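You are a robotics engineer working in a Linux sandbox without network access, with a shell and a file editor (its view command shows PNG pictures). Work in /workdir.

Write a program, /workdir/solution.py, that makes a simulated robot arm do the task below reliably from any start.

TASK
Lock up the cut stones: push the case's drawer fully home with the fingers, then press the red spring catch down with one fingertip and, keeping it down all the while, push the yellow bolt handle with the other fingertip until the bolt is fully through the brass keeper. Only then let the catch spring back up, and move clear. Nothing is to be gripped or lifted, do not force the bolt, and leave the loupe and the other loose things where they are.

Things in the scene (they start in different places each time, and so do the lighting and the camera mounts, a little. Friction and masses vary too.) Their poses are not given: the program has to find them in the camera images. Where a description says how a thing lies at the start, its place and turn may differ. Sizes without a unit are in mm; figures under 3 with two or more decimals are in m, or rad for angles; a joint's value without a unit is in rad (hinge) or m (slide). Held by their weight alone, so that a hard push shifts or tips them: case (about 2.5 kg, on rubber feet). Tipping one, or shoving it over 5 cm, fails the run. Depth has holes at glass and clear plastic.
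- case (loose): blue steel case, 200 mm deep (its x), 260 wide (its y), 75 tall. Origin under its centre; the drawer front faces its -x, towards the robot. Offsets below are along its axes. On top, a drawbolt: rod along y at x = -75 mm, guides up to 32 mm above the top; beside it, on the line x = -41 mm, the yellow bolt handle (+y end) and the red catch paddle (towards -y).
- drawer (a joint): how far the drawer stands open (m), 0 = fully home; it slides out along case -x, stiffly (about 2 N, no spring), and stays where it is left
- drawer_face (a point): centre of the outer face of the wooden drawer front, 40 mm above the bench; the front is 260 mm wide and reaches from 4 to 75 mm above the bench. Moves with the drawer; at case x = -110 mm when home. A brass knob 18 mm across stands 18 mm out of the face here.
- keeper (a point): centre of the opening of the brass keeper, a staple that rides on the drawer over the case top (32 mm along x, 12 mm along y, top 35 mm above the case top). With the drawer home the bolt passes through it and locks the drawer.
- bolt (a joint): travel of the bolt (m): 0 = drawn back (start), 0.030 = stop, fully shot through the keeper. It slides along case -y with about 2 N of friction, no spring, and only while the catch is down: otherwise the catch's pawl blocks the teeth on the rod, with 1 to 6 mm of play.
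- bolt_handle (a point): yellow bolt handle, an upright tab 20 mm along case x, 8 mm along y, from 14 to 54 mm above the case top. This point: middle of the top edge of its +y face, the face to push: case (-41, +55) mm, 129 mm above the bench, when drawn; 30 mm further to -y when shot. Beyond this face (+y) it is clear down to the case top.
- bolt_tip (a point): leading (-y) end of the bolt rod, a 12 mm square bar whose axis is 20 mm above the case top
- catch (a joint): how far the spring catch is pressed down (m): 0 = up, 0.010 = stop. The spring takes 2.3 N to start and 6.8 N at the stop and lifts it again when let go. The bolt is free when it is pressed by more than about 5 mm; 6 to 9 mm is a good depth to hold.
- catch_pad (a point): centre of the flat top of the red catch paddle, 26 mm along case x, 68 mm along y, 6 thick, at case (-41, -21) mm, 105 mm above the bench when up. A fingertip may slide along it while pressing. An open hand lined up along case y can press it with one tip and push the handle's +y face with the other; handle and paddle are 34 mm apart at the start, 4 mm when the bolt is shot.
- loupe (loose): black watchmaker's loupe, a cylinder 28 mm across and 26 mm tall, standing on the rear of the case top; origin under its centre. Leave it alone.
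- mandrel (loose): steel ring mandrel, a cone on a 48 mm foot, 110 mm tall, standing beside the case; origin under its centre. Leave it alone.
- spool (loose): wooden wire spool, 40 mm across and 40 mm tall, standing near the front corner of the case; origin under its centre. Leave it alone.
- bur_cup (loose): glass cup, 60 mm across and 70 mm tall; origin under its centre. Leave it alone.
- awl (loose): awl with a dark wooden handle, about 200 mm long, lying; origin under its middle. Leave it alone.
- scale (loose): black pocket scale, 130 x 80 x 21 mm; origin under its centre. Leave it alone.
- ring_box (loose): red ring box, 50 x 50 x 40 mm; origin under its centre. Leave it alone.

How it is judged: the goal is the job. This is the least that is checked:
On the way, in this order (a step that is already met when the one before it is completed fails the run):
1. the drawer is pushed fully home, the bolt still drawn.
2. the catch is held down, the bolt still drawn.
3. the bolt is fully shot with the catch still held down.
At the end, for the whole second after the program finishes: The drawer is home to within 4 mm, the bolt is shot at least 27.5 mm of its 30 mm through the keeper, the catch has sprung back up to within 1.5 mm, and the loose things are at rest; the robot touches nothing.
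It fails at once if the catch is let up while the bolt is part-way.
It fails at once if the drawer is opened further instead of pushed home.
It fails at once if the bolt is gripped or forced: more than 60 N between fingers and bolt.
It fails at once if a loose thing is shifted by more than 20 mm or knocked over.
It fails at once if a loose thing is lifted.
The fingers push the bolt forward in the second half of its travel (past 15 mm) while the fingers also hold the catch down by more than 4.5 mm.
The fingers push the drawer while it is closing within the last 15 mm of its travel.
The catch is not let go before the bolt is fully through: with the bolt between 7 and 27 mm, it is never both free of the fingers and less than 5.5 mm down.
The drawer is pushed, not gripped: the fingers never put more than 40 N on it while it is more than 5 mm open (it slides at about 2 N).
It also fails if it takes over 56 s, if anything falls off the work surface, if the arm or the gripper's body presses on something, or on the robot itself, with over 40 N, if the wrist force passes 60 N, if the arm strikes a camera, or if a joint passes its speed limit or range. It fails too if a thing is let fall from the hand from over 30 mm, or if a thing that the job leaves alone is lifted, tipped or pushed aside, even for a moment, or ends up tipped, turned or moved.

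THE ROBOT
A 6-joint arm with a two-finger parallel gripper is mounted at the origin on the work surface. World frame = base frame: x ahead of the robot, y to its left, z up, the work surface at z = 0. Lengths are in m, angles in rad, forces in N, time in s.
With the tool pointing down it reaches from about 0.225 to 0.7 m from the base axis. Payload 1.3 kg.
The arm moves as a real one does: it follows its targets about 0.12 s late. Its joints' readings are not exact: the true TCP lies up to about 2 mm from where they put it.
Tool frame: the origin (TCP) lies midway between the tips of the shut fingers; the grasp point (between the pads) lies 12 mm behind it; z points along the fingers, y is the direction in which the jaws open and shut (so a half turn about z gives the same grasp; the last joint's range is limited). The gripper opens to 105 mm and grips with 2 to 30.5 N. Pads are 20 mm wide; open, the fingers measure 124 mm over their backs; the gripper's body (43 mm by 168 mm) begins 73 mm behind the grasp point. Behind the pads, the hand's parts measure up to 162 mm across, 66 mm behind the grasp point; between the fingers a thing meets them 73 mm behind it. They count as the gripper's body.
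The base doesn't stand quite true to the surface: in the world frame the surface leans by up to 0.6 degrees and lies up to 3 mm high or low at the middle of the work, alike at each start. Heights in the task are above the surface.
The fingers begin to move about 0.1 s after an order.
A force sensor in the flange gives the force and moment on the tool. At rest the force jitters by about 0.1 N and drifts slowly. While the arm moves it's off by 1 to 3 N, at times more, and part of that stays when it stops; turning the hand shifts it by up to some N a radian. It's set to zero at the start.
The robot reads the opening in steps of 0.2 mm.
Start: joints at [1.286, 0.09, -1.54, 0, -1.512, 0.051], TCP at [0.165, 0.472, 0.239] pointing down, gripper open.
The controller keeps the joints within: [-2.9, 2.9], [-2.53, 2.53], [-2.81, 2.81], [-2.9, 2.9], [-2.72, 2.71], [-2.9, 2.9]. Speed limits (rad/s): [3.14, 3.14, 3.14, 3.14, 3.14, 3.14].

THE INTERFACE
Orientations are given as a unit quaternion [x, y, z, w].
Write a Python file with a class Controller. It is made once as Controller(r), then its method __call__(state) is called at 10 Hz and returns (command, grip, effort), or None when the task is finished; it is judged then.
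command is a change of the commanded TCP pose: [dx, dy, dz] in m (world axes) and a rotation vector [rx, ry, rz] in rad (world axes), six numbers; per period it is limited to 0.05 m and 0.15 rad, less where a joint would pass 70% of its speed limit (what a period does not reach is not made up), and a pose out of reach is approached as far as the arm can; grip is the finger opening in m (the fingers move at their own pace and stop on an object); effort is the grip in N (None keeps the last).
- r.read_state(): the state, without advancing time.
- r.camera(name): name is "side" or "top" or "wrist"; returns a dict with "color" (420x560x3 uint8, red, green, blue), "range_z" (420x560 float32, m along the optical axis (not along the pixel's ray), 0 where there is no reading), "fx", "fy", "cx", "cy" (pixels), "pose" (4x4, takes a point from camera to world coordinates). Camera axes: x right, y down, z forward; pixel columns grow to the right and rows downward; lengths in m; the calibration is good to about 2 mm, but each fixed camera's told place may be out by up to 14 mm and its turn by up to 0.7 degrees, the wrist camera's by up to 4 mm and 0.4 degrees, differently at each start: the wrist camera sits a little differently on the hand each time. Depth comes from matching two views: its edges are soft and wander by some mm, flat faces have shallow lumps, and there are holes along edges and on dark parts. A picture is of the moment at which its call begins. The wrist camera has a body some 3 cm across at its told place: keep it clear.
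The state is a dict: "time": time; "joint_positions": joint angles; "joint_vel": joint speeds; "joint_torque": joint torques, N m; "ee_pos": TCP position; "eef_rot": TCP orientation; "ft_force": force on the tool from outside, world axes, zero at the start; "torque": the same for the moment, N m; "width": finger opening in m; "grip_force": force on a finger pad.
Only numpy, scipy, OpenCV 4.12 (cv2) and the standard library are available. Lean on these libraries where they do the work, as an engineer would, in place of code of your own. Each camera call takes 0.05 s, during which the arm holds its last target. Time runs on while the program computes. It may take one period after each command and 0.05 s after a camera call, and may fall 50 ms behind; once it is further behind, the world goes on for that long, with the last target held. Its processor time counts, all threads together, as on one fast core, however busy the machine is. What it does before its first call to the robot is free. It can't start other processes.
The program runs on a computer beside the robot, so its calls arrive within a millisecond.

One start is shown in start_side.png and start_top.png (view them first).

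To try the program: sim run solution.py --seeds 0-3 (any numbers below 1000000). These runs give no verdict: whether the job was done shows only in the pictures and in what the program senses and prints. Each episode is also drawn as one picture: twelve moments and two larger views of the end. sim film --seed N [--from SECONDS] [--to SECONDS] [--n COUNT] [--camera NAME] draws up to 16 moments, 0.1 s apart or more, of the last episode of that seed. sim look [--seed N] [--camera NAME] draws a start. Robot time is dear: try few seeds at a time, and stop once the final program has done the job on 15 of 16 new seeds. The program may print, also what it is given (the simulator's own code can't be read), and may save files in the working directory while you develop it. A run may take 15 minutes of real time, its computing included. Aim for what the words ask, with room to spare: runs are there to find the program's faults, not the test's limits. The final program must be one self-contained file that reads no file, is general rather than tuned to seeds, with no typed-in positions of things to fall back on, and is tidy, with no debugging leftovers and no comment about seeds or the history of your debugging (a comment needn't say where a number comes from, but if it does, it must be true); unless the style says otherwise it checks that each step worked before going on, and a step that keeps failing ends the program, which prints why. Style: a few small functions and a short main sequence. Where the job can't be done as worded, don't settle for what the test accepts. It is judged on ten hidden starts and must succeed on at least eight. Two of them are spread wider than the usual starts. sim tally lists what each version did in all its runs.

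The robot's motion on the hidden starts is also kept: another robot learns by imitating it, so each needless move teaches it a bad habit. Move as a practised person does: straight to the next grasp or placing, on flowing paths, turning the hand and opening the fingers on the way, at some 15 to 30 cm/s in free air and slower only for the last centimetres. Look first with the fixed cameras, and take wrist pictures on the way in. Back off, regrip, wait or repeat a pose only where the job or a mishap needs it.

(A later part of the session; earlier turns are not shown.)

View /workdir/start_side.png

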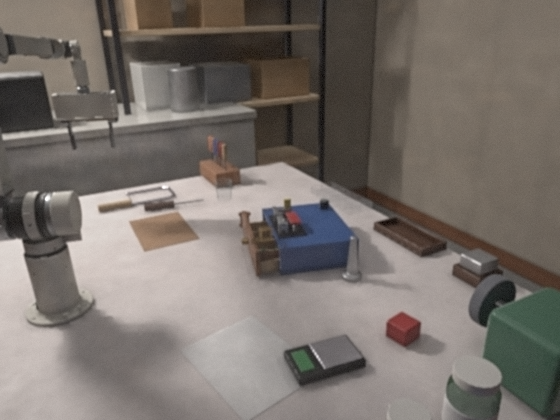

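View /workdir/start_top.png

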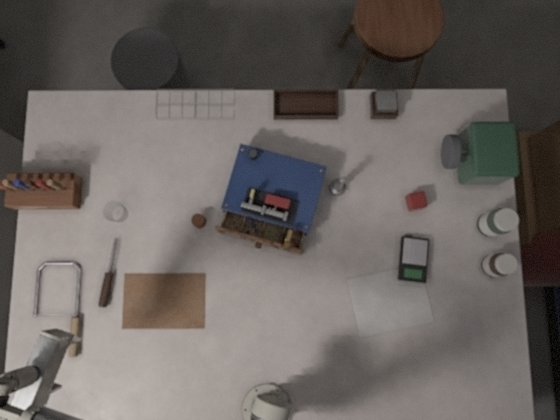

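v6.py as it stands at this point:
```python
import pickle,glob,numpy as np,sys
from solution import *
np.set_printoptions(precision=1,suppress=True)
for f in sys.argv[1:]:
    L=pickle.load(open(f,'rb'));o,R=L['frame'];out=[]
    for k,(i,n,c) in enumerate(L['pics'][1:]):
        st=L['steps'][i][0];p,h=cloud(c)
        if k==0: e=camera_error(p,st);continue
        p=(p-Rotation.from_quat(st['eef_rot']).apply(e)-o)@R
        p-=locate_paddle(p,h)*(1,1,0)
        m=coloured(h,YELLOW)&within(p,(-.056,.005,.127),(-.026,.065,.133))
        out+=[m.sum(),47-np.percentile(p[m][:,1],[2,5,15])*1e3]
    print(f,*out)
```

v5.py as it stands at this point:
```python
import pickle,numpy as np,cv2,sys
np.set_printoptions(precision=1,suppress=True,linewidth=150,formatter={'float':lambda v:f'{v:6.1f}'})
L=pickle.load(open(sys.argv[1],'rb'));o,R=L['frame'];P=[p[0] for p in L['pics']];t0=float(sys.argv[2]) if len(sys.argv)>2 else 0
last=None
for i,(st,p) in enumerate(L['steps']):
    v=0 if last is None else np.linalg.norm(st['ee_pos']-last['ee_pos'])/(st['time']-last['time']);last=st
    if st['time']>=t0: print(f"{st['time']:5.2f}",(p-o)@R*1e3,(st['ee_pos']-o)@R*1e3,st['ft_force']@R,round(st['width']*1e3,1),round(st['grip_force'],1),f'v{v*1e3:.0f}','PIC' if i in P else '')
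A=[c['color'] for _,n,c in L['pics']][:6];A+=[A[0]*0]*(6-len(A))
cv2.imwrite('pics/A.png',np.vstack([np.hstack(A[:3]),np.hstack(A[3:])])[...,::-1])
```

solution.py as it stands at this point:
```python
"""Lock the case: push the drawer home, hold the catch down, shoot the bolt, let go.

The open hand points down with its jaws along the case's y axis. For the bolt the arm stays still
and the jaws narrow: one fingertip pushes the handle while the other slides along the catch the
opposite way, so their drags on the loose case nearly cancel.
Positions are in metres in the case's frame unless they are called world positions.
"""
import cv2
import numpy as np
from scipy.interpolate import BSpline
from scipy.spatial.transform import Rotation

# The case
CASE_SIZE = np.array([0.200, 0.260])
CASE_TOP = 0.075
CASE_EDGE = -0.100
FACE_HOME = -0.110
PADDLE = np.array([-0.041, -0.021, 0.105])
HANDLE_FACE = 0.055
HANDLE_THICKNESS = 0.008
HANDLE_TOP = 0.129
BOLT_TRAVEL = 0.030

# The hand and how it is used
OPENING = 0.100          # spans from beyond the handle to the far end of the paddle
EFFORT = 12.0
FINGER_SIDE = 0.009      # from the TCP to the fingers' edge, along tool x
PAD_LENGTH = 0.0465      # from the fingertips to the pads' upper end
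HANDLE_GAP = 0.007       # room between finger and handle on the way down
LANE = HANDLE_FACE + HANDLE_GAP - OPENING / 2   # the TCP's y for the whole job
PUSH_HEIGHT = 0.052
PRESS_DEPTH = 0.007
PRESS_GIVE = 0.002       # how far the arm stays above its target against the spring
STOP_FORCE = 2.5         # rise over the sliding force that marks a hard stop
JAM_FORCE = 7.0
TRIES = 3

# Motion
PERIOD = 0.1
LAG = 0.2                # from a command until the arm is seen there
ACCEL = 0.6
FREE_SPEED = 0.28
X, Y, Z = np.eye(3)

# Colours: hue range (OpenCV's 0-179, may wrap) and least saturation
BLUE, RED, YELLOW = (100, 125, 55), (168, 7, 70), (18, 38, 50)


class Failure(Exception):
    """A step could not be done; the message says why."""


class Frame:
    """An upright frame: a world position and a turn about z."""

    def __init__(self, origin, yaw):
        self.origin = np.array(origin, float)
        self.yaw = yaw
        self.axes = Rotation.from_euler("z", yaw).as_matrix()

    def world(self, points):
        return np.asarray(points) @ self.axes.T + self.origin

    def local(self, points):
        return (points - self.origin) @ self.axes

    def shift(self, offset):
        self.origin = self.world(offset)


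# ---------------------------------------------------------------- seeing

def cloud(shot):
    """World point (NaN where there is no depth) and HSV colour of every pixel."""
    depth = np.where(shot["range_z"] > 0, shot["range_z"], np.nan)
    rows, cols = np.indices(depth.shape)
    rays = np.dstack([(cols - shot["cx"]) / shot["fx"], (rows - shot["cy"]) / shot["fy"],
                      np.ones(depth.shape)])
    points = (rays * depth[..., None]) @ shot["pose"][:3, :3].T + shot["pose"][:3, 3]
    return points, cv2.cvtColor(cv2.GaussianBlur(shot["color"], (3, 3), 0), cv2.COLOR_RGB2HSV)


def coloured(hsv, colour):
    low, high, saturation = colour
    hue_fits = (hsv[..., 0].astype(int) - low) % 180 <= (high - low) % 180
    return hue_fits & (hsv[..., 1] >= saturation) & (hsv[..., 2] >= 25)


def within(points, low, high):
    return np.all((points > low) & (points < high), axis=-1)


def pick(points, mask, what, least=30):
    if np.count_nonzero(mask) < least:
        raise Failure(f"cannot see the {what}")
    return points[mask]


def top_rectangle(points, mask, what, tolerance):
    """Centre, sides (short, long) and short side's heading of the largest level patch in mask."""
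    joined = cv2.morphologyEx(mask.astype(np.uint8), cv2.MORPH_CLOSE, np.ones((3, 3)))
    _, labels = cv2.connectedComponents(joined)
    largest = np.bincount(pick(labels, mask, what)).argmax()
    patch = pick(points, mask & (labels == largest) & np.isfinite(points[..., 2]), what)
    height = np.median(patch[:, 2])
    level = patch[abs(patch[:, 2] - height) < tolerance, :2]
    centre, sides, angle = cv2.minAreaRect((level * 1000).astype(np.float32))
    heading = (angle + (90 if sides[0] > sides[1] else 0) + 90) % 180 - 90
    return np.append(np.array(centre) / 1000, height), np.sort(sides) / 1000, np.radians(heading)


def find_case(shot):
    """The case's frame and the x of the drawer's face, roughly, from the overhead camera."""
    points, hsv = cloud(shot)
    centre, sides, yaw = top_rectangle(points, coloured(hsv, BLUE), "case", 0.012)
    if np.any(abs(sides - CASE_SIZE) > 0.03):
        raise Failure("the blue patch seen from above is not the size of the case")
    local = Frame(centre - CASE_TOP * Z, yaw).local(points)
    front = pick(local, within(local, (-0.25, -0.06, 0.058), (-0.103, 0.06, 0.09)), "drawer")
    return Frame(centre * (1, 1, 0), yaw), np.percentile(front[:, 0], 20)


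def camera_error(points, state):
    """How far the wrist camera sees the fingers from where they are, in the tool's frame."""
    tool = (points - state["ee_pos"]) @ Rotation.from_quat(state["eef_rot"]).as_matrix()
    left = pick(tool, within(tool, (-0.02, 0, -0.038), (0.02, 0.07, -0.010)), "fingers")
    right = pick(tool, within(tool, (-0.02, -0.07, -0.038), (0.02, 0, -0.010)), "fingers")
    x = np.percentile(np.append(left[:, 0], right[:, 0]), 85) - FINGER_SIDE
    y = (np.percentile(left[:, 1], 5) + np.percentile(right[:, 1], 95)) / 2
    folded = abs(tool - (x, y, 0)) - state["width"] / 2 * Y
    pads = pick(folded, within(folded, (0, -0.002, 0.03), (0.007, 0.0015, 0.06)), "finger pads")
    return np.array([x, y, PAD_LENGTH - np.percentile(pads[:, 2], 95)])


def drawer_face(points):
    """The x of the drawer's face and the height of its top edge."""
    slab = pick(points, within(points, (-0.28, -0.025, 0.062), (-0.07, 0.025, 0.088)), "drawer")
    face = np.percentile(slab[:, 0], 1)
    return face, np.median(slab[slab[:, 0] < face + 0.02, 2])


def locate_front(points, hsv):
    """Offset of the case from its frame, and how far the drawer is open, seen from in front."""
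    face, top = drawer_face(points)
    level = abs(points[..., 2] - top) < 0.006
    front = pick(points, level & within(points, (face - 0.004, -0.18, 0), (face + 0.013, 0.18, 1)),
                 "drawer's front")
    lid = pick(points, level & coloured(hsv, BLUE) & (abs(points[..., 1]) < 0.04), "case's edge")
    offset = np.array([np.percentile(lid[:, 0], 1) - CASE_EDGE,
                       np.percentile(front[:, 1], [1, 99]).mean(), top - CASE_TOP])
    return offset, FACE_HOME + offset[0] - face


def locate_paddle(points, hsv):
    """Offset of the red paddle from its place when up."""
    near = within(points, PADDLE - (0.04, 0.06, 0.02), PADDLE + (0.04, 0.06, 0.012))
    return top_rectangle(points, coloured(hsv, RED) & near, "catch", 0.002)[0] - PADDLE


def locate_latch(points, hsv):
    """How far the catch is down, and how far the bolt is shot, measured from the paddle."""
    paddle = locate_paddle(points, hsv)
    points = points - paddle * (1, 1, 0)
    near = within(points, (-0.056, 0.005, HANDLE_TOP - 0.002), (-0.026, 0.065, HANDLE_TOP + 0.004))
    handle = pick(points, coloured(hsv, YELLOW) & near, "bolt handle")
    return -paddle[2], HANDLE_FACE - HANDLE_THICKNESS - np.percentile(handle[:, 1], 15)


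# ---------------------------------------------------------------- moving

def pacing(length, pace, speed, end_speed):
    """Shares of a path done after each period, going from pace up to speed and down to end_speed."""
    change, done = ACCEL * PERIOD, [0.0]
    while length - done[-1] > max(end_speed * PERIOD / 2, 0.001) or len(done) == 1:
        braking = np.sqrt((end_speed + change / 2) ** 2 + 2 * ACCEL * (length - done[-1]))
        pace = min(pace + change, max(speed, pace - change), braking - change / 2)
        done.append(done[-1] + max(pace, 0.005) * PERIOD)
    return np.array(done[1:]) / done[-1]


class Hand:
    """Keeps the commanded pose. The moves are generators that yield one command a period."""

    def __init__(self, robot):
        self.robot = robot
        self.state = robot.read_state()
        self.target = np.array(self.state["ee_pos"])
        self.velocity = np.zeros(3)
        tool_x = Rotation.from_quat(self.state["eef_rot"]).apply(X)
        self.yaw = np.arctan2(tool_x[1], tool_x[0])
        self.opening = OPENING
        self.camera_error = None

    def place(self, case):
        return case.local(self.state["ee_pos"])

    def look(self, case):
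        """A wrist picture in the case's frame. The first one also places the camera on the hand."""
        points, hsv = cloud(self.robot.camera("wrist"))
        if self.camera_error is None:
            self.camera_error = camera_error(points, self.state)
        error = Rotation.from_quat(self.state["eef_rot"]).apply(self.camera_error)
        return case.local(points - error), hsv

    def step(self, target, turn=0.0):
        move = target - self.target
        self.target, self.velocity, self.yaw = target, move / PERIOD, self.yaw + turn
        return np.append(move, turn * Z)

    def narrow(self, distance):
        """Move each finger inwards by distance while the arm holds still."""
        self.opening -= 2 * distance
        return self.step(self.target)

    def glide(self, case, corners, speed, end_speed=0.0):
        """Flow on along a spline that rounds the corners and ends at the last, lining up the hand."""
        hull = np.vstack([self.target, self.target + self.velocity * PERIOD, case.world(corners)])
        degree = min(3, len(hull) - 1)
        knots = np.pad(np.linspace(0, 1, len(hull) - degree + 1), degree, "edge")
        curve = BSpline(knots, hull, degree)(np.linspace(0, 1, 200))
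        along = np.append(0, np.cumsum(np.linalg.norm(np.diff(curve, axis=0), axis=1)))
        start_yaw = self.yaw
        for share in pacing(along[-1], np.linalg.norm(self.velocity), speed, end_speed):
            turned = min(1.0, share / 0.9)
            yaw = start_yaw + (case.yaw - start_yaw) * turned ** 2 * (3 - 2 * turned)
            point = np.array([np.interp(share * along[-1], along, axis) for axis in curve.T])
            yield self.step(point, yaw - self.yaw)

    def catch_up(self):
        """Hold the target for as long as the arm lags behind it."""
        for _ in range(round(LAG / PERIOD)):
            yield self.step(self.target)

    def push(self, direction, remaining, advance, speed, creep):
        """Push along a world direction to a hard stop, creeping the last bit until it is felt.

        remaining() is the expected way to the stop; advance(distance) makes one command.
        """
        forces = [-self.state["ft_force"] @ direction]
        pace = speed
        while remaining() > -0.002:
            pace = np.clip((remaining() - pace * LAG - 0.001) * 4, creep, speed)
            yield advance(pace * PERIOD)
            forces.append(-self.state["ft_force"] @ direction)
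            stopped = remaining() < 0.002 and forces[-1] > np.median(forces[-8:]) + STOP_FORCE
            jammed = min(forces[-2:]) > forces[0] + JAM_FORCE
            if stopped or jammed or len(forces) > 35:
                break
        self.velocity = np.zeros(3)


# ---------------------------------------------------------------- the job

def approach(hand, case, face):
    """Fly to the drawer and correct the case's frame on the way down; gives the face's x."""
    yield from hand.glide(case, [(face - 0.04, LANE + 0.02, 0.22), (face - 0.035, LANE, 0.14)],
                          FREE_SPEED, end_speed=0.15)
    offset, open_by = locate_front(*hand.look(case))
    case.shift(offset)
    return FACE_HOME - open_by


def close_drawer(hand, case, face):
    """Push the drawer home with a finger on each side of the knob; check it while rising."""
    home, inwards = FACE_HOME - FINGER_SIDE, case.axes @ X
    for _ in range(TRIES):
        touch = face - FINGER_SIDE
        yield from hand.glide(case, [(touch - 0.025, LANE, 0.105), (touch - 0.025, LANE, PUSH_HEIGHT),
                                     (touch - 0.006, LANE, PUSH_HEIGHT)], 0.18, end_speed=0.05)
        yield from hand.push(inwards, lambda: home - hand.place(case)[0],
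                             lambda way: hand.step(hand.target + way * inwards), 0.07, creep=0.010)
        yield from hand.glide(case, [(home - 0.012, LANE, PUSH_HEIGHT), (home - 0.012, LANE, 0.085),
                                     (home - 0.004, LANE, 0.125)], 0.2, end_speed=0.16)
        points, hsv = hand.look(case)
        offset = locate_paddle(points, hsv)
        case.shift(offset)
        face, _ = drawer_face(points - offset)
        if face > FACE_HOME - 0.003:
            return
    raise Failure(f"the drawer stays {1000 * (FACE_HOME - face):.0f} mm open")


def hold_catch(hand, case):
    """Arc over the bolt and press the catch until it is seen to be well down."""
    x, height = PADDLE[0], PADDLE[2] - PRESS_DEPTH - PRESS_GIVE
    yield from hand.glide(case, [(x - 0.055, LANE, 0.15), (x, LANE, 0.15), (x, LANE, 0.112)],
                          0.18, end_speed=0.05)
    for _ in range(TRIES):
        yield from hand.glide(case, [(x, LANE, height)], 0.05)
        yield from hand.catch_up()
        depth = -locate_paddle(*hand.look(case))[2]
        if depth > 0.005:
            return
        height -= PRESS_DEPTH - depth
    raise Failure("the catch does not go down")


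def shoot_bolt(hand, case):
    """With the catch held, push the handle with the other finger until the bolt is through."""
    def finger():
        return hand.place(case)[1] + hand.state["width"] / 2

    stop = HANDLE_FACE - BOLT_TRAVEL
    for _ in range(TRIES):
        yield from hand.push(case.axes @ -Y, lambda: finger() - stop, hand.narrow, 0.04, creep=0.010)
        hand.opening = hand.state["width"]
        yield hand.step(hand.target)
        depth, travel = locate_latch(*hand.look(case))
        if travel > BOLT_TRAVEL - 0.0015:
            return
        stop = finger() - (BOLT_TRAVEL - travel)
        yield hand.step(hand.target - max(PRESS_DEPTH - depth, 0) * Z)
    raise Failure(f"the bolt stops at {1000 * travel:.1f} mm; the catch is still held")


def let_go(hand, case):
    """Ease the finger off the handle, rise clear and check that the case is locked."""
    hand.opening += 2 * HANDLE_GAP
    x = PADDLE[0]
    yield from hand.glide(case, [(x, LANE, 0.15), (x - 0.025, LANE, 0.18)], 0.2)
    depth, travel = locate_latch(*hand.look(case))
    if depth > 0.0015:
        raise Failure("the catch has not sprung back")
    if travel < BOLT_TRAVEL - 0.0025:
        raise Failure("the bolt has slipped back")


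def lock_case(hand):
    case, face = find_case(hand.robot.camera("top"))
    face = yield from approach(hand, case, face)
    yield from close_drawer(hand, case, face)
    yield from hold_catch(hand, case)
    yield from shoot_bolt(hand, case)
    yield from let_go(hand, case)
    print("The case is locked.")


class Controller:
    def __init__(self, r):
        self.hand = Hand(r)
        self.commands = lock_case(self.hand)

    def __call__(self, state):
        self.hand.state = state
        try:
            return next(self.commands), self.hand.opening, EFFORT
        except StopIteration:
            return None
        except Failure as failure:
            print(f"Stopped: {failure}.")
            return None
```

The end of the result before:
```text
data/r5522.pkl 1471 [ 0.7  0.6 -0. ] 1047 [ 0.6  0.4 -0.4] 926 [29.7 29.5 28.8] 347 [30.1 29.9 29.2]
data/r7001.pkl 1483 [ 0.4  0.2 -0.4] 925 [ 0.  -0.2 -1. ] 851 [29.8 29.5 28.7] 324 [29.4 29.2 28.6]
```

```bash
cd /workdir; python3 - <<'E'
s=open('solution.py').read()
def rep(a,b):
    global s
    assert s.count(a)==1,a
    s=s.replace(a,b)
rep("np.percentile(handle[:, 1], 15)","np.percentile(handle[:, 1], 4)")
rep("# how far the arm stays above its target against the spring","# the arm at first stays this far above its target against the spring")
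open('solution.py','w').write(s)
E
rm data/r*; cat solution.py tail.py > dbg.py; sim run dbg.py --seeds 200-203,103,119 | grep -v drawn; sim tally | tail -2; python3 v6.py data/r*
```

```text
seed 200: ran (9.8 s)
  peaks (forces smoothed over 0.04 s; joint_speed as a share of its limit): {'wrist_N': 8.99, 'joint_speed': 0.22}
  printed:
    find_case [0.572 0.15  0.   ] 0.225 -0.1569
    camera_error [ 1.5 -1.   0.5]
    drawer_face [-147.7   76.6]
    locate_front [ 9.3  6.6  1.6 47. ]
    locate_paddle [-0.4  1.5  0.2]
    drawer_face [-111.6   75.2]
    locate_paddle [ 0.5 -0.8 -6.6]
    locate_paddle [ 0.5 -0.7 -8.4]
    locate_latch [ 8.4 30. ]
    locate_paddle [ 0.6 -0.4  0. ]
    locate_latch [-0. 30.]
    The case is locked.
    data/r5785.pkl 8.45
seed 201: ran (10.4 s)
  peaks (forces smoothed over 0.04 s; joint_speed as a share of its limit): {'wrist_N': 7.52, 'joint_speed': 0.23}
  printed:
    find_case [ 0.671 -0.069  0.   ] -0.109 -0.1611
    camera_error [ 0.5 -0.8  1.1]
    drawer_face [-161.5   76.2]
    locate_front [ -0.9 -13.1   1.2  50.6]
    locate_paddle [-0.1  1.7 -0.2]
    drawer_face [-110.9   75.1]
    locate_paddle [ 0.5  0.2 -5.8]
    locate_paddle [ 0.8  0.1 -7.7]
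    locate_latch [ 7.7 29.6]
    locate_paddle [ 0.7 -0.1  0.1]
    locate_latch [-0.1 29.6]
    The case is locked.
    data/r6684.pkl 9.05
seed 202: ran (10.0 s)
  peaks (forces smoothed over 0.04 s; joint_speed as a share of its limit): {'wrist_N': 7.53, 'joint_speed': 0.22}
  printed:
    find_case [0.636 0.012 0.   ] -0.037 -0.149
    camera_error [-2.5 -1.9  1.4]
    drawer_face [-158.7   75.8]
    locate_front [-8.8  1.2  0.8 40. ]
    locate_paddle [-0.8 -0.2  0.5]
    drawer_face [-111.4   75. ]
    locate_paddle [ 0.4 -0.4 -6.2]
    locate_paddle [ 0.1 -0.3 -8. ]
    locate_latch [ 8.  29.8]
    locate_paddle [ 0.1 -0.7 -0.3]
    locate_latch [ 0.3 29.4]
    The case is locked.
    data/r6260.pkl 8.65
seed 203: ran (9.9 s)
  peaks (forces smoothed over 0.04 s; joint_speed as a share of its limit): {'wrist_N': 15.56, 'joint_speed': 0.23}
  printed:
    find_case [0.587 0.115 0.   ] 0.378 -0.149
    camera_error [-0.8  0.5  3.9]
    drawer_face [-155.4   75.8]
    locate_front [ -4.7 -21.1   0.8  40.8]
    locate_paddle [-2.1 -2.3  0.9]
    drawer_face [-111.6   74.7]
    locate_paddle [-0.1 -0.1 -6.5]
    locate_paddle [ 0.1 -0.1 -8. ]
    locate_latch [ 8.  29.7]
    locate_paddle [ 0.5 -0.2 -0.5]
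    locate_latch [ 0.5 29.7]
    The case is locked.
    data/r5890.pkl 8.55
seed 103: ran (10.9 s)
  peaks (forces smoothed over 0.04 s; joint_speed as a share of its limit): {'wrist_N': 9.68, 'joint_speed': 0.25}
  printed:
    find_case [ 0.663 -0.077  0.   ] 0.447 -0.1644
    camera_error [-1.3  1.7  0.5]
    drawer_face [-182.2   74.5]
    locate_front [-16.  -23.4  -0.5  56.2]
    locate_paddle [-0.6  0.6  0.8]
    drawer_face [-112.3   74.9]
    locate_paddle [-0.9 -0.1 -6. ]
    locate_paddle [ 0.  -0.1 -7.4]
    locate_latch [ 7.4 29.5]
    locate_paddle [-0.2 -0.2 -0.2]
    locate_latch [ 0.2 29.6]
    The case is locked.
    data/r6575.pkl 9.55
seed 119: ran (9.8 s)
  peaks (forces smoothed over 0.04 s; joint_speed as a share of its limit): {'wrist_N': 7.33, 'joint_speed': 0.28}
  printed:
    find_case [0.682 0.08  0.   ] -0.339 -0.1627
    camera_error [-3.   0.8 -1.8]
    drawer_face [-157.8   76.6]
    locate_front [  5.4 -13.9   1.6  53.3]
    locate_paddle [-0.9 -2.   0.1]
    drawer_face [-111.6   75.2]
    locate_paddle [ 0.1  0.4 -5.7]
    locate_paddle [ 0.4  0.3 -8.3]
    locate_latch [ 8.3 29.8]
    locate_paddle [-0.  0.  0.]
    locate_latch [-0.  29.5]
    The case is locked.
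    data/r6814.pkl 8.45
6 run
version 6, dbg.py: 6 runs, on seeds 103,119,200-203; peak wrist force 16 N, highest fall 0 mm, largest shift of a thing to be left alone 0 mm
The program as it stands hasn't run.
data/r5785.pkl 1546 [0.9 0.7 0.2] 1013 [ 0.7  0.4 -0.3] 909 [30.2 29.9 29.2] 359 [30.1 29.9 29.2]
data/r5890.pkl 1380 [ 0.5  0.2 -0.3] 934 [ 0.3 -0.1 -0.8] 911 [29.9 29.6 28.8] 343 [30.  29.6 28.9]
data/r6260.pkl 1478 [ 0.5  0.3 -0.3] 988 [ 0.3  0.1 -0.7] 899 [29.9 29.7 29. ] 327 [29.5 29.3 28.6]
data/r6575.pkl 1468 [ 0.  -0.2 -0.8] 1061 [-0.2 -0.5 -1.2] 936 [29.6 29.4 28.6] 368 [29.9 29.5 28.8]
data/r6684.pkl 1450 [ 0.7  0.4 -0.1] 994 [ 0.2 -0.1 -0.8] 867 [29.8 29.6 28.8] 333 [29.8 29.6 28.9]
data/r6814.pkl 1436 [ 0.2 -0.  -0.6] 626 [ 0.4  0.3 -0.1] 919 [30.  29.7 29. ] 347 [29.6 29.5 28.8]
```

```bash
cd /workdir; python3 v5.py data/r5890.pkl 1.5 | head -36;  python3 v5.py data/r6575.pkl 2.2 | head -36; cat > v7.py <<'E'
import pickle,glob,numpy as np,sys
from solution import *
np.set_printoptions(precision=1,suppress=True)
for f in sys.argv[1:]:
    L=pickle.load(open(f,'rb'));o,R=L['frame'];out=[]
    for k,(i,n,c) in enumerate(L['pics'][1:3]):
        st=L['steps'][i][0];p,h=cloud(c)
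        if k==0: e=camera_error(p,st)
        p=(p-Rotation.from_quat(st['eef_rot']).apply(e)-o)@R
        face,top=drawer_face(p)
        s=p[within(p,(-.28,-.025,top-.002),(-.07,.025,top+.004))]
        lid=p[(abs(p[...,2]-top)<.002)&coloured(h,BLUE)&(abs(p[...,1])<.04)]
        fr=p[within(p,(face-.004,-.18,top-.002),(face+.013,.18,top+.003))]
        out+=[np.array([face,np.percentile(s[:,0],1),np.percentile(lid[:,0],1),np.percentile(fr[:,1],[1,99]).mean()])*1e3]
        if k==0: out+=['yaw',np.round(np.degrees(np.polyfit(fr[:,1],fr[:,0],1)[0]),2)]
    X=np.array([(s['ee_pos']-o)@R for s,_ in L['steps']]);print(f,*out,'stop',round(X[X[:,2]<.055][:,0].max()*1e3,1))
E
python3 v7.py data/r*
```

```text
 1.55 [-192.0  122.4  188.6] [-200.2  179.3  203.4] [  -0.2    2.8   -0.4] 100.0 0.0 v280 
 1.65 [-187.7   95.9  180.4] [-195.6  152.2  199.7] [  -0.4    2.2    2.0] 100.0 0.0 v277 
 1.75 [-183.4   70.2  170.0] [-191.0  125.3  193.5] [  -0.6    2.6    1.7] 100.0 0.0 v280 
 1.85 [-179.5   47.2  155.6] [-187.1   98.8  184.8] [  -0.2    3.2    0.8] 100.0 0.0 v282 
 1.95 [-177.2   35.4  138.3] [-183.7   73.3  173.3] [   2.0    2.3   -0.7] 100.0 0.0 v282 
 2.05 [-176.7   25.6  123.1] [-179.6   51.2  159.7] [  -2.2    1.3    1.5] 100.0 0.0 v263 PIC
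 2.20 [-179.1   18.8  106.5] [-176.3   34.6  141.1] [  -0.2    1.8   -0.1] 100.0 0.0 v168 
 2.30 [-181.3   15.9   88.8] [-175.5   26.6  127.5] [   0.6    2.4   -0.0] 100.0 0.0 v158 
 2.40 [-180.9   14.7   70.8] [-177.3   20.0  110.9] [   0.4    1.1    0.1] 100.0 0.0 v180 
 2.50 [-174.1   14.3   55.0] [-179.2   16.4   93.4] [  -0.9    2.0    0.6] 100.0 0.0 v180 
 2.60 [-163.7   14.3   51.1] [-178.7   14.9   75.7] [  -0.6    2.9    1.4] 100.0 0.0 v177 
 2.70 [-156.7   14.3   51.1] [-175.2   14.2   59.7] [  -0.7    2.0   -0.5] 100.0 0.0 v164 
 2.80 [-149.7   14.3   51.1] [-168.4   13.7   51.8] [  -0.8    1.8   -0.8] 100.0 0.0 v104 
 2.90 [-142.7   14.3   51.1] [-159.4   13.5   51.3] [  -0.5    1.7   -0.8] 100.0 0.0 v90 
 3.00 [-135.7   14.3   51.1] [-151.9   13.4   51.3] [  -3.1    0.4    0.4] 100.0 1.4 v76 
 3.10 [-130.8   14.3   51.1] [-144.1   13.3   51.3] [  -3.1    0.8    0.8] 100.0 1.4 v78 
 3.20 [-127.1   14.3   51.1] [-137.0   13.4   51.3] [  -3.1   -0.3    0.1] 100.0 1.3 v71 
 3.30 [-124.6   14.3   51.1] [-131.6   13.7   51.3] [  -2.4    0.5   -0.1] 100.0 1.2 v54 
 3.40 [-122.7   14.3   51.1] [-127.6   13.9   51.3] [  -2.0   -0.3    0.1] 100.0 1.1 v39 
 3.50 [-121.4   14.3   51.1] [-124.9   14.1   51.3] [  -2.3   -0.4   -0.1] 100.0 1.1 v27 
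 3.60 [-120.4   14.3   51.1] [-123.0   14.2   51.3] [  -2.3    0.2   -0.7] 100.0 1.1 v19 
 3.70 [-119.4   14.3   51.1] [-121.6   14.2   51.3] [  -1.5    0.3   -0.5] 100.0 1.1 v14 
 3.80 [-118.4   14.3   51.1] [-120.6   14.3   51.4] [  -1.9    0.2   -0.4] 100.0 1.1 v11 
 3.90 [-117.4   14.3   51.1] [-119.6   14.3   51.4] [  -2.5    0.1   -0.6] 100.0 1.5 v10 
 4.00 [-116.4   14.3   51.1] [-119.4   14.3   51.3] [  -6.5    0.5    2.6] 100.0 3.3 v1 
 4.10 [-115.4   14.3   51.1] [-119.3   14.3   51.3] [  -9.5    1.6    5.2] 100.0 4.8 v1 
 4.20 [-121.2   14.3   53.3] [-119.2   14.3   51.3] [ -12.8    2.0    8.0] 100.0 6.3 v1 
 4.30 [-126.9   14.3   64.1] [-119.2   14.3   51.4] [ -12.5    1.7    7.6] 100.0 6.3 v0 
 4.40 [-127.3   14.3   82.9] [-119.7   14.9   53.2] [   1.1    1.9   -1.7] 100.0 0.0 v20 
 4.50 [-124.7   14.3  103.6] [-123.6   15.7   63.9] [   0.7    1.7   -0.6] 100.0 0.0 v114 
 4.60 [-120.9   14.3  124.1] [-127.0   16.3   79.5] [   0.0    2.3   -0.2] 100.0 0.0 v159 
 4.70 [-114.0   13.9  140.3] [-125.1   16.0   99.4] [   0.1    2.3   -0.7] 100.0 0.0 v201 PIC
 4.85 [ -98.0   13.0  147.5] [-119.8   15.0  124.0] [  -1.7    1.0   -1.0] 100.0 0.0 v168 
 4.95 [ -80.2   12.4  149.0] [-113.2   14.5  138.8] [  -1.4    2.0    0.5] 100.0 0.0 v162 
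 5.05 [ -62.5   12.1  147.1] [ -98.0   13.5  149.6] [   0.2    0.3   -0.7] 100.0 0.0 v186 
 5.15 [ -47.8   12.0  137.4] [ -80.9   12.8  152.4] [  -0.2    2.1    0.9] 100.0 0.0 v174 
 2.25 [-186.8  148.2  187.9] [-188.8  206.5  199.4] [  -0.8   -2.0    0.7] 100.0 0.0 v277 
 2.35 [-186.2  121.1  182.0] [-188.3  179.2  195.2] [  -2.5   -1.6   -1.1] 100.0 0.0 v277 
 2.45 [-185.5   94.2  174.9] [-187.7  151.9  190.3] [  -1.8   -0.3   -0.6] 100.0 0.0 v277 
 2.55 [-184.8   68.0  165.8] [-187.0  124.8  184.6] [  -0.7   -0.7   -1.3] 100.0 0.0 v277 
 2.65 [-183.9   46.2  154.1] [-186.2   98.0  177.8] [  -1.4    0.9   -0.9] 100.0 0.0 v277 
 2.75 [-182.9   34.8  139.6] [-185.3   72.1  169.0] [  -0.7   -0.4    0.9] 100.0 0.0 v273 
 2.85 [-185.1   24.3  124.8] [-184.5   50.6  157.5] [  -1.6   -2.1   -0.0] 100.0 0.0 v244 PIC
 3.00 [-191.2   17.3  108.9] [-184.3   35.0  140.1] [  -0.9    0.0    0.6] 100.0 0.0 v156 
 3.10 [-196.2   13.8   91.6] [-185.0   25.7  128.1] [  -2.6    0.0   -1.0] 100.0 0.0 v152 
 3.20 [-197.6   12.1   73.4] [-188.4   17.0  114.1] [  -1.9   -2.0    0.6] 100.0 0.0 v168 
 3.30 [-192.1   11.5   56.1] [-193.1   12.7   97.0] [  -1.8   -2.2    1.0] 100.0 0.0 v183 
 3.40 [-180.7   11.4   51.2] [-194.5   10.7   79.0] [  -2.3   -1.0    0.2] 100.0 0.0 v181 
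 3.50 [-173.7   11.4   51.2] [-191.7    9.8   62.5] [  -1.4   -1.9    0.7] 100.0 0.0 v168 
 3.60 [-166.7   11.4   51.2] [-184.6   11.3   52.6] [  -1.7   -0.8    0.4] 100.0 0.0 v123 
 3.70 [-159.7   11.4   51.2] [-175.5   11.0   51.5] [  -1.2   -0.2   -1.3] 100.0 2.2 v91 
 3.80 [-152.7   11.4   51.2] [-168.2   11.0   51.5] [  -4.0   -0.4    0.5] 100.0 1.4 v73 
 3.90 [-145.7   11.4   51.2] [-160.8   11.1   51.5] [  -5.3   -0.3    0.5] 100.0 1.4 v74 
 4.00 [-138.7   11.4   51.2] [-153.5   11.1   51.6] [  -5.2   -0.7    0.2] 100.0 1.4 v73 
 4.10 [-133.5   11.4   51.2] [-146.3   11.2   51.6] [  -4.4    0.1    0.7] 100.0 1.4 v72 
 4.20 [-129.7   11.4   51.2] [-139.4   11.2   51.6] [  -4.5   -0.6    1.5] 100.0 1.3 v69 
 4.30 [-127.0   11.4   51.2] [-133.9   11.2   51.7] [  -4.3   -0.4    1.0] 100.0 1.2 v55 
 4.40 [-125.0   11.4   51.2] [-129.8   11.2   51.6] [  -4.0   -1.0    1.3] 100.0 1.2 v40 
 4.50 [-123.5   11.4   51.2] [-127.0   11.3   51.7] [  -3.6   -1.2    0.6] 100.0 1.1 v28 
 4.60 [-122.4   11.4   51.2] [-125.0   11.3   51.7] [  -3.9   -0.8    1.0] 100.0 1.1 v20 
 4.70 [-121.4   11.4   51.2] [-123.5   11.3   51.6] [  -3.7   -1.1    0.9] 100.0 1.1 v15 
 4.80 [-120.4   11.4   51.2] [-122.4   11.3   51.6] [  -3.9   -1.0    1.2] 100.0 1.1 v11 
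 4.90 [-119.4   11.4   51.2] [-121.4   11.3   51.7] [  -3.9   -1.1    1.0] 100.0 1.1 v10 
 5.00 [-118.4   11.4   51.2] [-120.4   11.3   51.6] [  -3.9   -0.8    1.3] 100.0 1.1 v10 
 5.10 [-117.4   11.4   51.2] [-119.7   11.3   51.6] [  -6.4   -1.9    2.4] 100.0 2.2 v7 
 5.20 [-123.1   11.4   53.5] [-119.7   11.3   51.5] [  -8.9   -1.6    4.3] 100.0 3.6 v1 
 5.30 [-128.5   11.4   64.4] [-119.7   11.4   51.5] [  -8.7   -1.3    4.1] 100.0 3.7 v0 
 5.40 [-128.8   11.4   83.1] [-120.5   11.9   52.9] [  -0.6   -0.7   -0.9] 100.0 0.0 v17 
 5.50 [-126.2   11.4  103.7] [-125.2   12.8   62.7] [  -0.8   -1.5   -1.2] 100.0 0.0 v109 
 5.60 [-122.4   11.4  124.2] [-128.3   14.0   78.6] [  -2.8   -1.4   -1.1] 100.0 0.0 v163 
 5.70 [-115.2   11.5  140.3] [-126.9   12.9   98.8] [  -1.6    0.6    0.6] 100.0 0.0 v203 PIC
 5.85 [ -99.1   11.8  147.5] [-122.2   11.6  123.5] [  -2.1   -0.0   -0.5] 100.0 0.0 v168 
data/r5785.pkl [-156.6 -155.8  -99.9   -1.3] yaw -1.28 [-111.6 -108.8  -99.5    0.1] stop -120.3
data/r5890.pkl [-148.5 -147.2  -98.6    2.4] yaw 0.87 [-111.6 -108.4  -98.3    0.9] stop -119.2
data/r6260.pkl [-149.1 -147.1  -99.3    0.5] yaw 0.15 [-111.4 -108.6  -99.4    0.1] stop -119.3
data/r6575.pkl [-165.7 -164.3  -99.4   -0.8] yaw -0.26 [-112.3 -109.   -98.5    0.3] stop -119.7
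data/r6684.pkl [-160.3 -159.1  -99.8   -1.7] yaw -0.59 [-110.9 -108.3  -99.1   -0.4] stop -119.9
data/r6814.pkl [-162.6 -161.4  -99.2    1.9] yaw 0.67 [-111.6 -108.4  -99.6    0.5] stop -119.4
```

```bash
cd /workdir; python3 - <<'E'
s=open('solution.py').read()
def rep(a,b):
    global s
    assert s.count(a)==1,a
    s=s.replace(a,b)
rep('''    face = np.percentile(slab[:, 0], 1)
    return face, np.median(slab[slab[:, 0] < face + 0.02, 2])''','''    top = np.median(slab[:, 2])
    return np.percentile(slab[slab[:, 2] > top - 0.005, 0], 1), top''')
rep("remaining() < 0.002 and","remaining() < 0.004 and")
rep("pace * LAG - 0.001) * 4","pace * LAG - 0.0015) * 5")
rep("face > FACE_HOME - 0.003","face > FACE_HOME - 0.0025")
rep("len(forces) > 35","len(forces) * PERIOD > PUSH_TIME")
rep("TRIES = 3","PUSH_TIME = 4.0\nTRIES = 3")
open('solution.py','w').write(s)
E
python3 v7.py data/r*; rm data/r*
cat solution.py tail.py > dbg.py; cat >> dbg.py <<'E'
_p=Hand.push;_n=[0]
def _push(s,d,rem,*a,**k):
    _n[0]+=1;e=0.008 if _n[0] in(1,3) else 0
    yield from _p(s,d,lambda:rem()-e,*a,**k)
Hand.push=_push
PRESS_GIVE=-0.001
E
sim run dbg.py --seeds 203; python3 v5.py data/r*.pkl 3.3; sim tally | tail -2
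```

```text
data/r5785.pkl [-156.  -155.5  -99.6    0.8] yaw -1.27 [-109.3 -108.7  -99.5    0.5] stop -120.3
data/r5890.pkl [-147.2 -146.9  -98.6    3.5] yaw 0.83 [-108.9 -108.3  -98.3    0.9] stop -119.2
data/r6260.pkl [-147.3 -146.4  -98.7    1.9] yaw 0.18 [-109.  -108.5  -99.4    0.2] stop -119.3
data/r6575.pkl [-164.3 -163.4  -98.9   -0.2] yaw -0.36 [-109.4 -108.8  -98.5    0.4] stop -119.7
data/r6684.pkl [-159.1 -158.3  -99.5   -0.6] yaw -0.59 [-108.8 -108.3  -99.    -0.3] stop -119.9
data/r6814.pkl [-161.4 -161.   -98.8    2.9] yaw 0.63 [-108.7 -108.2  -99.6    0.6] stop -119.4
seed 203: ran (10.15 s)
  peaks (forces smoothed over 0.04 s; joint_speed as a share of its limit): {'wrist_N': 10.47, 'joint_speed': 0.23}
  printed:
    find_case [0.587 0.115 0.   ] 0.378 -0.149
    camera_error [-0.8  0.5  3.9]
    drawer_face [-153.8   77.7]
    locate_front [ -4.7 -21.1   2.7  39.1]
    locate_paddle [-2.  -2.3 -1. ]
    drawer_face [-111.    74.8]
    locate_paddle [ 0.3 -0.3 -3.5]
    locate_paddle [-0.  -0.  -7.6]
    locate_paddle [-0.1 -0.  -8.5]
    locate_latch [ 8.5 29.6]
    locate_paddle [ 0.2 -0.2 -0.5]
    locate_latch [ 0.5 29.5]
    The case is locked.
    data/r5891.pkl 8.8
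seed 203 drawn, picture: /workdir/pics/film_23_203.png
1 run
 3.30 [-129.4   14.3   53.0] [-133.5   13.8   53.1] [  -2.2    0.6   -0.5] 100.0 1.1 v37 
 3.40 [-128.4   14.3   53.0] [-131.1   14.0   53.1] [  -1.9   -0.2   -0.3] 100.0 1.1 v24 
 3.50 [-127.4   14.3   53.0] [-129.6   14.1   53.2] [  -2.2   -0.3   -0.6] 100.0 1.1 v15 
 3.60 [-126.4   14.3   53.0] [-128.5   14.2   53.2] [  -2.2    0.1   -1.0] 100.0 1.1 v11 
 3.70 [-125.4   14.3   53.0] [-127.5   14.2   53.2] [  -1.5    0.3   -0.9] 100.0 1.1 v10 
 3.80 [-124.4   14.3   53.0] [-126.5   14.2   53.2] [  -1.9    0.2   -0.9] 100.0 1.1 v10 
 3.90 [-123.4   14.3   53.0] [-125.5   14.2   53.2] [  -2.4    0.2   -1.1] 100.0 1.1 v10 
 4.00 [-122.4   14.3   53.0] [-124.5   14.2   53.2] [  -2.0   -0.1   -1.4] 100.0 1.1 v10 
 4.10 [-121.4   14.3   53.0] [-123.4   14.2   53.3] [  -2.0    0.7   -1.0] 100.0 1.1 v10 
 4.20 [-125.6   14.3   56.9] [-122.4   14.2   53.3] [  -2.5    0.3   -0.7] 100.0 1.1 v10 
 4.30 [-128.0   14.3   68.6] [-121.9   14.5   53.5] [  -0.5    1.6   -0.4] 100.0 0.2 v6 
 4.40 [-127.3   14.3   86.5] [-123.1   14.9   57.4] [   0.7    2.0   -1.5] 100.0 0.0 v42 
 4.50 [-124.6   14.3  106.3] [-126.3   15.6   67.9] [   0.8    1.7   -0.4] 100.0 0.0 v110 
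 4.60 [-121.0   14.3  126.0] [-128.1   15.9   83.1] [   0.2    2.3   -0.1] 100.0 0.0 v152 
 4.70 [-113.5   13.9  141.9] [-125.4   15.4  102.7] [   0.2    2.3   -0.6] 100.0 0.0 v198 PIC
 4.85 [ -97.2   12.9  148.1] [-120.2   14.8  126.2] [  -1.5    1.0   -1.2] 100.0 0.0 v161 
 4.95 [ -79.4   12.4  149.2] [-113.0   14.3  140.9] [  -1.4    2.0    0.6] 100.0 0.0 v164 
 5.05 [ -61.8   12.1  147.0] [ -97.6   13.3  150.7] [   0.3    0.3   -0.8] 100.0 0.0 v182 
 5.15 [ -47.4   12.0  136.9] [ -80.4   12.7  152.9] [  -0.2    2.1    0.8] 100.0 0.0 v173 
 5.25 [ -41.8   12.0  122.1] [ -63.4   12.4  150.4] [   0.7    2.3    0.7] 100.0 0.0 v172 
 5.35 [ -41.0   12.0  112.0] [ -49.6   12.3  141.4] [   0.5    2.9    1.4] 100.0 0.0 v165 
 5.45 [ -40.7   12.0  107.3] [ -43.1   12.4  127.5] [   1.2    3.1    1.3] 100.0 0.0 v153 
 5.55 [ -40.6   12.0  102.5] [ -39.7   12.1  117.9] [  -0.4    3.1    0.2] 100.0 0.0 v102 
 5.65 [ -41.0   12.0   99.0] [ -39.4   12.1  111.1] [   0.3    2.6    0.2] 100.0 0.0 v68 
 5.75 [ -41.0   12.0   99.0] [ -39.7   12.0  105.4] [  -0.3    2.2    0.4] 100.0 0.0 v57 
 5.85 [ -41.0   12.0   99.0] [ -39.9   12.0  102.2] [  -0.1    3.0    2.1] 100.0 1.4 v32 
 5.95 [ -41.0   12.0   95.5] [ -39.9   12.0  101.4] [  -0.1    3.1    3.1] 100.0 1.6 v8 PIC
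 6.10 [ -41.0   12.0   95.5] [ -39.9   12.0  100.4] [  -0.1    3.3    3.9] 100.0 1.8 v7 
 6.20 [ -41.0   12.0   95.5] [ -39.9   12.0   98.0] [   1.1    3.5    4.6] 100.0 2.3 v24 
 6.30 [ -41.0   12.0   95.5] [ -39.9   12.0   97.2] [   0.7    3.8    4.9] 100.0 2.5 v8 PIC
 6.45 [ -41.0   12.0   95.5] [ -39.9   12.0   97.0] [   1.1    3.7    5.3] 100.0 2.5 v1 
 6.55 [ -41.0   12.0   95.5] [ -40.1   10.6   97.1] [   0.3   -2.4    4.6] 93.3 2.5 v14 
 6.65 [ -41.0   12.0   95.5] [ -40.1   10.8   97.1] [  -0.1   -0.6    5.9] 85.6 3.5 v2 
 6.75 [ -41.0   12.0   95.5] [ -40.1   10.8   97.0] [  -0.6   -0.7    6.1] 77.6 3.6 v1 
 6.85 [ -41.0   12.0   95.5] [ -40.2   10.8   97.0] [  -0.9   -0.5    6.3] 69.6 3.6 v1 
 6.95 [ -41.0   12.0   95.5] [ -40.2   10.8   96.9] [  -1.5   -0.6    6.3] 61.5 3.6 v1 
 7.05 [ -41.0   12.0   95.5] [ -40.3   10.8   96.9] [  -1.5   -0.3    6.4] 53.7 3.6 v1 
 7.15 [ -41.0   12.0   95.5] [ -40.3   10.9   96.8] [  -1.3   -0.6    6.3] 46.4 3.6 v1 
 7.25 [ -41.0   12.0   95.5] [ -40.3   10.9   96.8] [  -1.5   -0.6    6.4] 41.7 3.6 v0 
 7.35 [ -41.0   12.0   95.5] [ -40.4   10.9   96.8] [  -1.4   -0.6    6.2] 38.0 3.6 v0 
 7.45 [ -41.0   12.0   95.5] [ -40.4   10.9   96.8] [  -1.9   -0.5    6.1] 35.7 3.6 v0 
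 7.55 [ -41.0   12.0   95.5] [ -40.4   10.9   96.8] [  -1.9   -0.4    6.0] 33.7 3.6 v0 
 7.65 [ -41.0   12.0   95.5] [ -40.4   10.9   96.8] [  -1.5   -0.3    6.4] 31.8 3.6 v0 
 7.75 [ -41.0   12.0   95.5] [ -40.4   10.9   96.7] [  -1.6   -0.5    6.4] 29.7 3.6 v0 
 7.85 [ -41.0   12.0   95.5] [ -40.4   11.1   96.7] [  -2.4    1.4    6.9] 27.7 4.5 v2 
 7.95 [ -41.0   12.0   95.5] [ -40.4   12.0   96.7] [  -2.2    4.8    8.1] 25.8 6.3 v9 
 8.05 [ -41.2   12.0  101.5] [ -40.4   13.0   96.7] [  -2.6    6.6    9.0] 23.7 7.1 v10 PIC
 8.20 [ -42.2   12.0  113.4] [ -40.5   13.6   96.4] [   1.0    5.7    4.9] 25.6 2.7 v5 
 8.30 [ -45.0   12.0  131.1] [ -42.7   14.1   97.2] [   3.0    5.8    4.5] 36.5 2.5 v24 
 8.40 [ -50.2   12.0  150.3] [ -45.3   14.2  106.5] [   1.2    3.2   -0.1] 39.5 0.0 v96 
 8.50 [ -56.9   12.0  166.2] [ -48.7   14.0  122.4] [   0.6    3.3   -0.3] 39.8 0.0 v163 
 8.60 [ -62.8   12.0  175.8] [ -52.8   13.8  141.4] [   1.4    2.9    0.3] 39.8 0.0 v194 
 8.70 [ -66.0   12.0  180.0] [ -58.4   13.6  158.0] [   0.6    1.9    0.8] 39.8 0.0 v175 
 8.80 [ -66.0   12.0  180.0] [ -62.4   12.9  171.3] [  -0.4    2.4    0.5] 39.8 0.0 v140 PIC
version 7, dbg.py: 1 runs, on seeds 203; peak wrist force 10 N, highest fall 0 mm, largest shift of a thing to be left alone 0 mm
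The program as it stands hasn't run.
```

```bash
cd /workdir; python3 - <<'E'
s=open('solution.py').read()
def rep(a,b):
    global s
    assert s.count(a)==1,a
    s=s.replace(a,b)
rep("top = np.median(slab[:, 2])","top = np.median(slab[slab[:, 0] < np.percentile(slab[:, 0], 1) + 0.015, 2])")
rep("face > FACE_HOME - 0.0025","face > FACE_HOME - 0.0015")
open('solution.py','w').write(s)
E
rm data/r*
cat solution.py tail.py > dbg.py; cat >> dbg.py <<'E'
_p=Hand.push;_n=[0]
def _push(s,d,rem,*a,**k):
    _n[0]+=1;e={1:.011,3:.008}.get(_n[0],0)
    yield from _p(s,d,lambda:rem()-e,*a,**k)
Hand.push=_push
E
sim run dbg.py --seeds 203; python3 v5.py data/r*.pkl 3.8; sim tally | tail -2
```

```text
seed 203: ran (12.6 s)
  peaks (forces smoothed over 0.04 s; joint_speed as a share of its limit): {'wrist_N': 9.68, 'joint_speed': 0.23}
  printed:
    find_case [0.587 0.115 0.   ] 0.378 -0.149
    camera_error [-0.8  0.5  3.9]
    drawer_face [-154.    75.8]
    locate_front [ -4.7 -21.1   0.8  39.3]
    locate_paddle [-2.1 -2.4  0.9]
    drawer_face [-114.4   73.8]
    locate_paddle [0.1 0.1 0. ]
    drawer_face [-108.9   74.5]
    locate_paddle [ 0.   0.1 -6.4]
    locate_paddle [ 0.5  0.2 -7.9]
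    locate_latch [ 7.9 25.2]
    locate_paddle [ 0.1  0.1 -8.3]
    locate_latch [ 8.3 29.7]
    locate_paddle [ 0.6  0.2 -0.4]
    locate_latch [ 0.4 29.9]
    The case is locked.
    data/r5891.pkl 11.25
seed 203 drawn, picture: /workdir/pics/film_24_203.png
1 run
 3.80 [-126.6   14.3   51.1] [-128.7   14.2   51.3] [  -1.9    0.1   -0.7] 100.0 1.1 v10 
 3.90 [-125.6   14.3   51.1] [-127.7   14.2   51.3] [  -2.4    0.1   -1.0] 100.0 1.1 v10 
 4.00 [-124.6   14.3   51.1] [-126.7   14.2   51.3] [  -2.0   -0.1   -1.4] 100.0 1.1 v10 
 4.10 [-127.3   14.3   56.1] [-125.6   14.3   51.4] [  -2.0    0.8   -0.9] 100.0 1.1 v11 
 4.20 [-128.4   14.3   67.7] [-125.1   14.6   51.7] [  -0.8    1.8   -0.3] 100.0 0.3 v7 
 4.30 [-127.3   14.3   85.4] [-127.0   15.2   54.7] [  -0.3    2.0   -0.9] 100.0 0.0 v36 
 4.40 [-124.5   14.3  104.8] [-128.6   15.5   65.6] [   0.5    2.2   -1.7] 100.0 0.0 v110 
 4.50 [-121.0   14.3  124.1] [-127.1   15.2   82.9] [   0.9    1.6   -0.2] 100.0 0.0 v174 
 4.60 [-128.8   13.5  125.6] [-124.2   14.9  102.3] [   0.4    2.2    0.3] 100.0 0.0 v196 PIC
 4.75 [-137.5   12.8  109.5] [-120.2   14.6  123.7] [   0.1    1.5   -0.4] 100.0 0.0 v145 
 4.85 [-143.4   12.3   92.2] [-125.0   14.7  125.6] [  -0.8    1.2    0.9] 100.0 0.0 v51 
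 4.95 [-145.6   12.0   74.0] [-133.5   14.2  113.1] [  -0.6    2.0    0.7] 100.0 0.0 v152 
 5.05 [-140.6   11.9   56.7] [-140.2   13.8   96.6] [   0.1    0.5   -1.1] 100.0 0.0 v178 
 5.15 [-129.5   11.9   52.0] [-141.6   13.3   81.0] [  -0.5    2.1    0.8] 100.0 0.0 v157 
 5.25 [-127.4   11.9   52.0] [-138.8   12.7   64.9] [   0.4    2.3    0.1] 100.0 0.0 v163 
 5.35 [-123.1   11.9   52.0] [-133.3   12.4   55.5] [   0.3    2.6    0.1] 100.0 0.0 v109 
 5.45 [-122.1   11.9   52.0] [-128.2   12.0   53.9] [   0.6    2.8    0.9] 100.0 0.0 v54 
 5.55 [-121.1   11.9   52.0] [-124.1   11.9   53.6] [  -2.1    3.4    1.7] 100.0 1.0 v41 
 5.65 [-120.1   11.9   52.0] [-122.2   11.8   53.4] [  -1.8    2.8    2.1] 100.0 1.1 v19 
 5.75 [-119.1   11.9   52.0] [-121.1   11.7   53.0] [  -2.3    2.3    2.5] 100.0 1.1 v11 
 5.85 [-118.1   11.9   52.0] [-120.1   11.7   52.8] [  -2.3    2.2    1.7] 100.0 1.1 v11 
 5.95 [-123.8   11.9   54.3] [-119.5   11.7   52.7] [  -5.5    2.6    5.2] 100.0 2.7 v6 
 6.05 [-129.2   11.9   65.3] [-119.5   11.7   52.7] [  -5.7    2.7    5.1] 100.0 2.8 v0 
 6.15 [-129.4   11.9   83.9] [-121.6   12.2   54.4] [   0.7    2.8    0.0] 100.0 0.0 v27 
 6.25 [-126.8   11.9  104.5] [-127.2   13.2   64.1] [   0.3    4.4   -0.7] 100.0 0.0 v113 
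 6.35 [-123.1   11.9  125.0] [-130.4   13.7   79.7] [   1.1    1.5    0.0] 100.0 0.0 v159 
 6.45 [-115.7   11.9  141.1] [-128.3   13.2   99.6] [  -0.7    1.3   -1.2] 100.0 0.0 v201 PIC
 6.60 [ -99.3   12.0  147.8] [-122.9   12.1  124.1] [   0.6    3.0   -0.6] 100.0 0.0 v167 
 6.70 [ -81.4   12.0  149.1] [-115.7   11.6  139.1] [  -0.8    1.4   -0.3] 100.0 0.0 v166 
 6.80 [ -63.6   12.0  147.5] [-100.3   11.3  149.4] [  -0.4    2.9   -0.6] 100.0 0.0 v185 
 6.90 [ -48.5   12.0  138.2] [ -83.0   11.3  151.9] [  -2.1    3.3    0.4] 100.0 0.0 v175 
 7.00 [ -41.9   12.0  122.9] [ -65.6   11.3  150.0] [  -1.3    3.9    0.4] 100.0 0.0 v175 
 7.10 [ -41.0   12.0  112.0] [ -51.2   11.3  141.6] [   2.1    2.2   -0.2] 100.0 0.0 v166 
 7.20 [ -40.7   12.0  107.2] [ -43.9   11.4  127.6] [   0.0    1.2   -0.0] 100.0 0.0 v158 
 7.30 [ -40.6   12.0  102.4] [ -40.3   11.3  117.4] [   0.6    1.2   -0.9] 100.0 0.0 v108 
 7.40 [ -40.8   12.0   97.6] [ -39.6   11.4  110.8] [  -0.2    3.4   -0.1] 100.0 0.0 v67 
 7.50 [ -41.0   12.0   96.0] [ -39.7   11.6  105.1] [  -0.3    2.2   -0.5] 100.0 0.0 v57 
 7.60 [ -41.0   12.0   96.0] [ -39.7   11.6  101.0] [  -0.8    2.0    3.3] 100.0 1.7 v41 
 7.70 [ -41.0   12.0   96.0] [ -39.7   11.6   99.1] [  -0.4    2.8    4.5] 100.0 2.1 v20 
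 7.80 [ -41.0   12.0   96.0] [ -39.8   11.6   98.4] [  -0.4    2.3    4.6] 100.0 2.2 v6 PIC
 7.95 [ -41.0   12.0   96.0] [ -39.8   11.6   97.9] [   0.9    1.8    4.6] 100.0 2.3 v4 
 8.05 [ -41.0   12.0   96.0] [ -39.9   11.1   97.7] [   0.7   -1.9    4.6] 93.3 2.4 v6 
 8.15 [ -41.0   12.0   96.0] [ -40.1   11.3   97.4] [  -0.2   -0.9    6.5] 85.6 3.5 v4 
 8.25 [ -41.0   12.0   96.0] [ -40.1   11.4   97.3] [  -1.0   -0.6    6.3] 77.6 3.5 v1 
 8.35 [ -41.0   12.0   96.0] [ -40.2   11.4   97.3] [  -0.9   -0.4    6.7] 69.6 3.5 v1 
 8.45 [ -41.0   12.0   96.0] [ -40.2   11.5   97.3] [  -1.2   -0.1    6.7] 61.7 3.6 v1 
 8.55 [ -41.0   12.0   96.0] [ -40.3   11.5   97.2] [  -0.8   -0.4    7.0] 57.0 3.5 v0 
 8.65 [ -41.0   12.0   96.0] [ -40.3   11.5   97.2] [  -1.0   -0.4    6.6] 53.1 3.5 v0 
 8.75 [ -41.0   12.0   96.0] [ -40.3   11.5   97.2] [  -1.3   -0.6    6.6] 50.9 3.5 v0 
 8.85 [ -41.0   12.0   96.0] [ -40.3   11.5   97.2] [  -1.4   -0.3    6.3] 48.8 3.5 v0 
 8.95 [ -41.0   12.0   96.0] [ -40.3   11.5   97.2] [  -1.4   -0.2    6.4] 46.8 3.5 v0 
 9.05 [ -41.0   12.0   96.0] [ -40.3   11.5   97.2] [  -1.2   -0.4    6.7] 44.9 3.6 v0 
 9.15 [ -41.0   12.0   96.0] [ -40.3   11.5   97.2] [  -1.2   -0.2    6.4] 42.8 3.6 v0 
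 9.25 [ -41.0   12.0   96.0] [ -40.3   11.5   97.2] [  -1.4   -0.2    6.6] 40.8 3.6 v0 
 9.35 [ -41.0   12.0   96.0] [ -40.3   11.5   97.1] [  -1.2   -0.4    6.5] 38.7 3.6 v0 
 9.45 [ -41.0   12.0   96.0] [ -40.3   11.5   97.1] [  -1.3   -0.1    6.3] 36.8 3.6 v0 PIC
 9.60 [ -41.0   12.0   96.0] [ -40.3   12.2   96.9] [   0.2    2.0    4.9] 38.7 2.6 v5 
 9.70 [ -41.0   12.0   96.0] [ -40.3   12.3   96.9] [  -0.1    2.1    5.0] 38.7 2.6 v0 
 9.80 [ -41.0   12.0   96.0] [ -40.4   11.7   97.0] [   0.5   -3.2    4.7] 37.0 2.6 v6 
 9.90 [ -41.0   12.0   96.0] [ -40.4   11.8   97.0] [   0.2   -0.9    5.2] 34.2 3.6 v1 
10.00 [ -41.0   12.0   96.0] [ -40.4   11.8   97.0] [  -0.5   -0.8    5.6] 32.0 3.6 v0 
10.10 [ -41.0   12.0   96.0] [ -40.4   11.8   97.0] [  -0.7   -0.4    5.3] 30.1 3.6 v0 
10.20 [ -41.0   12.0   96.0] [ -40.4   11.8   97.0] [  -0.7   -0.4    5.4] 28.0 3.6 v0 
10.30 [ -41.0   12.0   96.0] [ -40.4   12.0   97.0] [  -1.4    1.1    6.1] 26.0 4.4 v2 
10.40 [ -41.0   12.0   96.0] [ -40.4   12.9   96.9] [  -1.8    3.8    7.8] 24.1 5.8 v9 
10.50 [ -41.2   12.0  102.0] [ -40.4   13.8   96.9] [  -2.1    5.5    8.4] 22.1 6.6 v10 PIC
10.65 [ -42.2   12.0  113.9] [ -40.5   14.5   96.6] [   0.9    5.6    4.3] 23.9 2.7 v5 
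10.75 [ -45.1   12.0  131.6] [ -42.7   15.2   97.5] [   3.4    6.3    4.0] 34.8 2.4 v25 
10.85 [ -50.3   12.0  150.8] [ -45.4   15.1  106.7] [  -0.4    1.4   -0.2] 37.8 0.0 v97 
10.95 [ -57.0   12.0  166.5] [ -48.7   14.7  122.9] [  -1.6    3.5    0.2] 38.1 0.0 v165 
11.05 [ -62.9   12.0  175.9] [ -52.8   14.4  141.8] [   1.2    2.9   -0.2] 38.1 0.0 v194 
11.15 [ -66.0   12.0  180.0] [ -58.4   14.1  158.3] [  -0.1    1.8    0.2] 38.1 0.0 v174 
11.25 [ -66.0   12.0  180.0] [ -62.4   13.3  171.5] [   0.1    2.0    1.0] 38.1 0.0 v139 PIC
version 8, dbg.py: 1 runs, on seeds 203; peak wrist force 10 N, highest fall 0 mm, largest shift of a thing to be left alone 0 mm
The program as it stands hasn't run.
```

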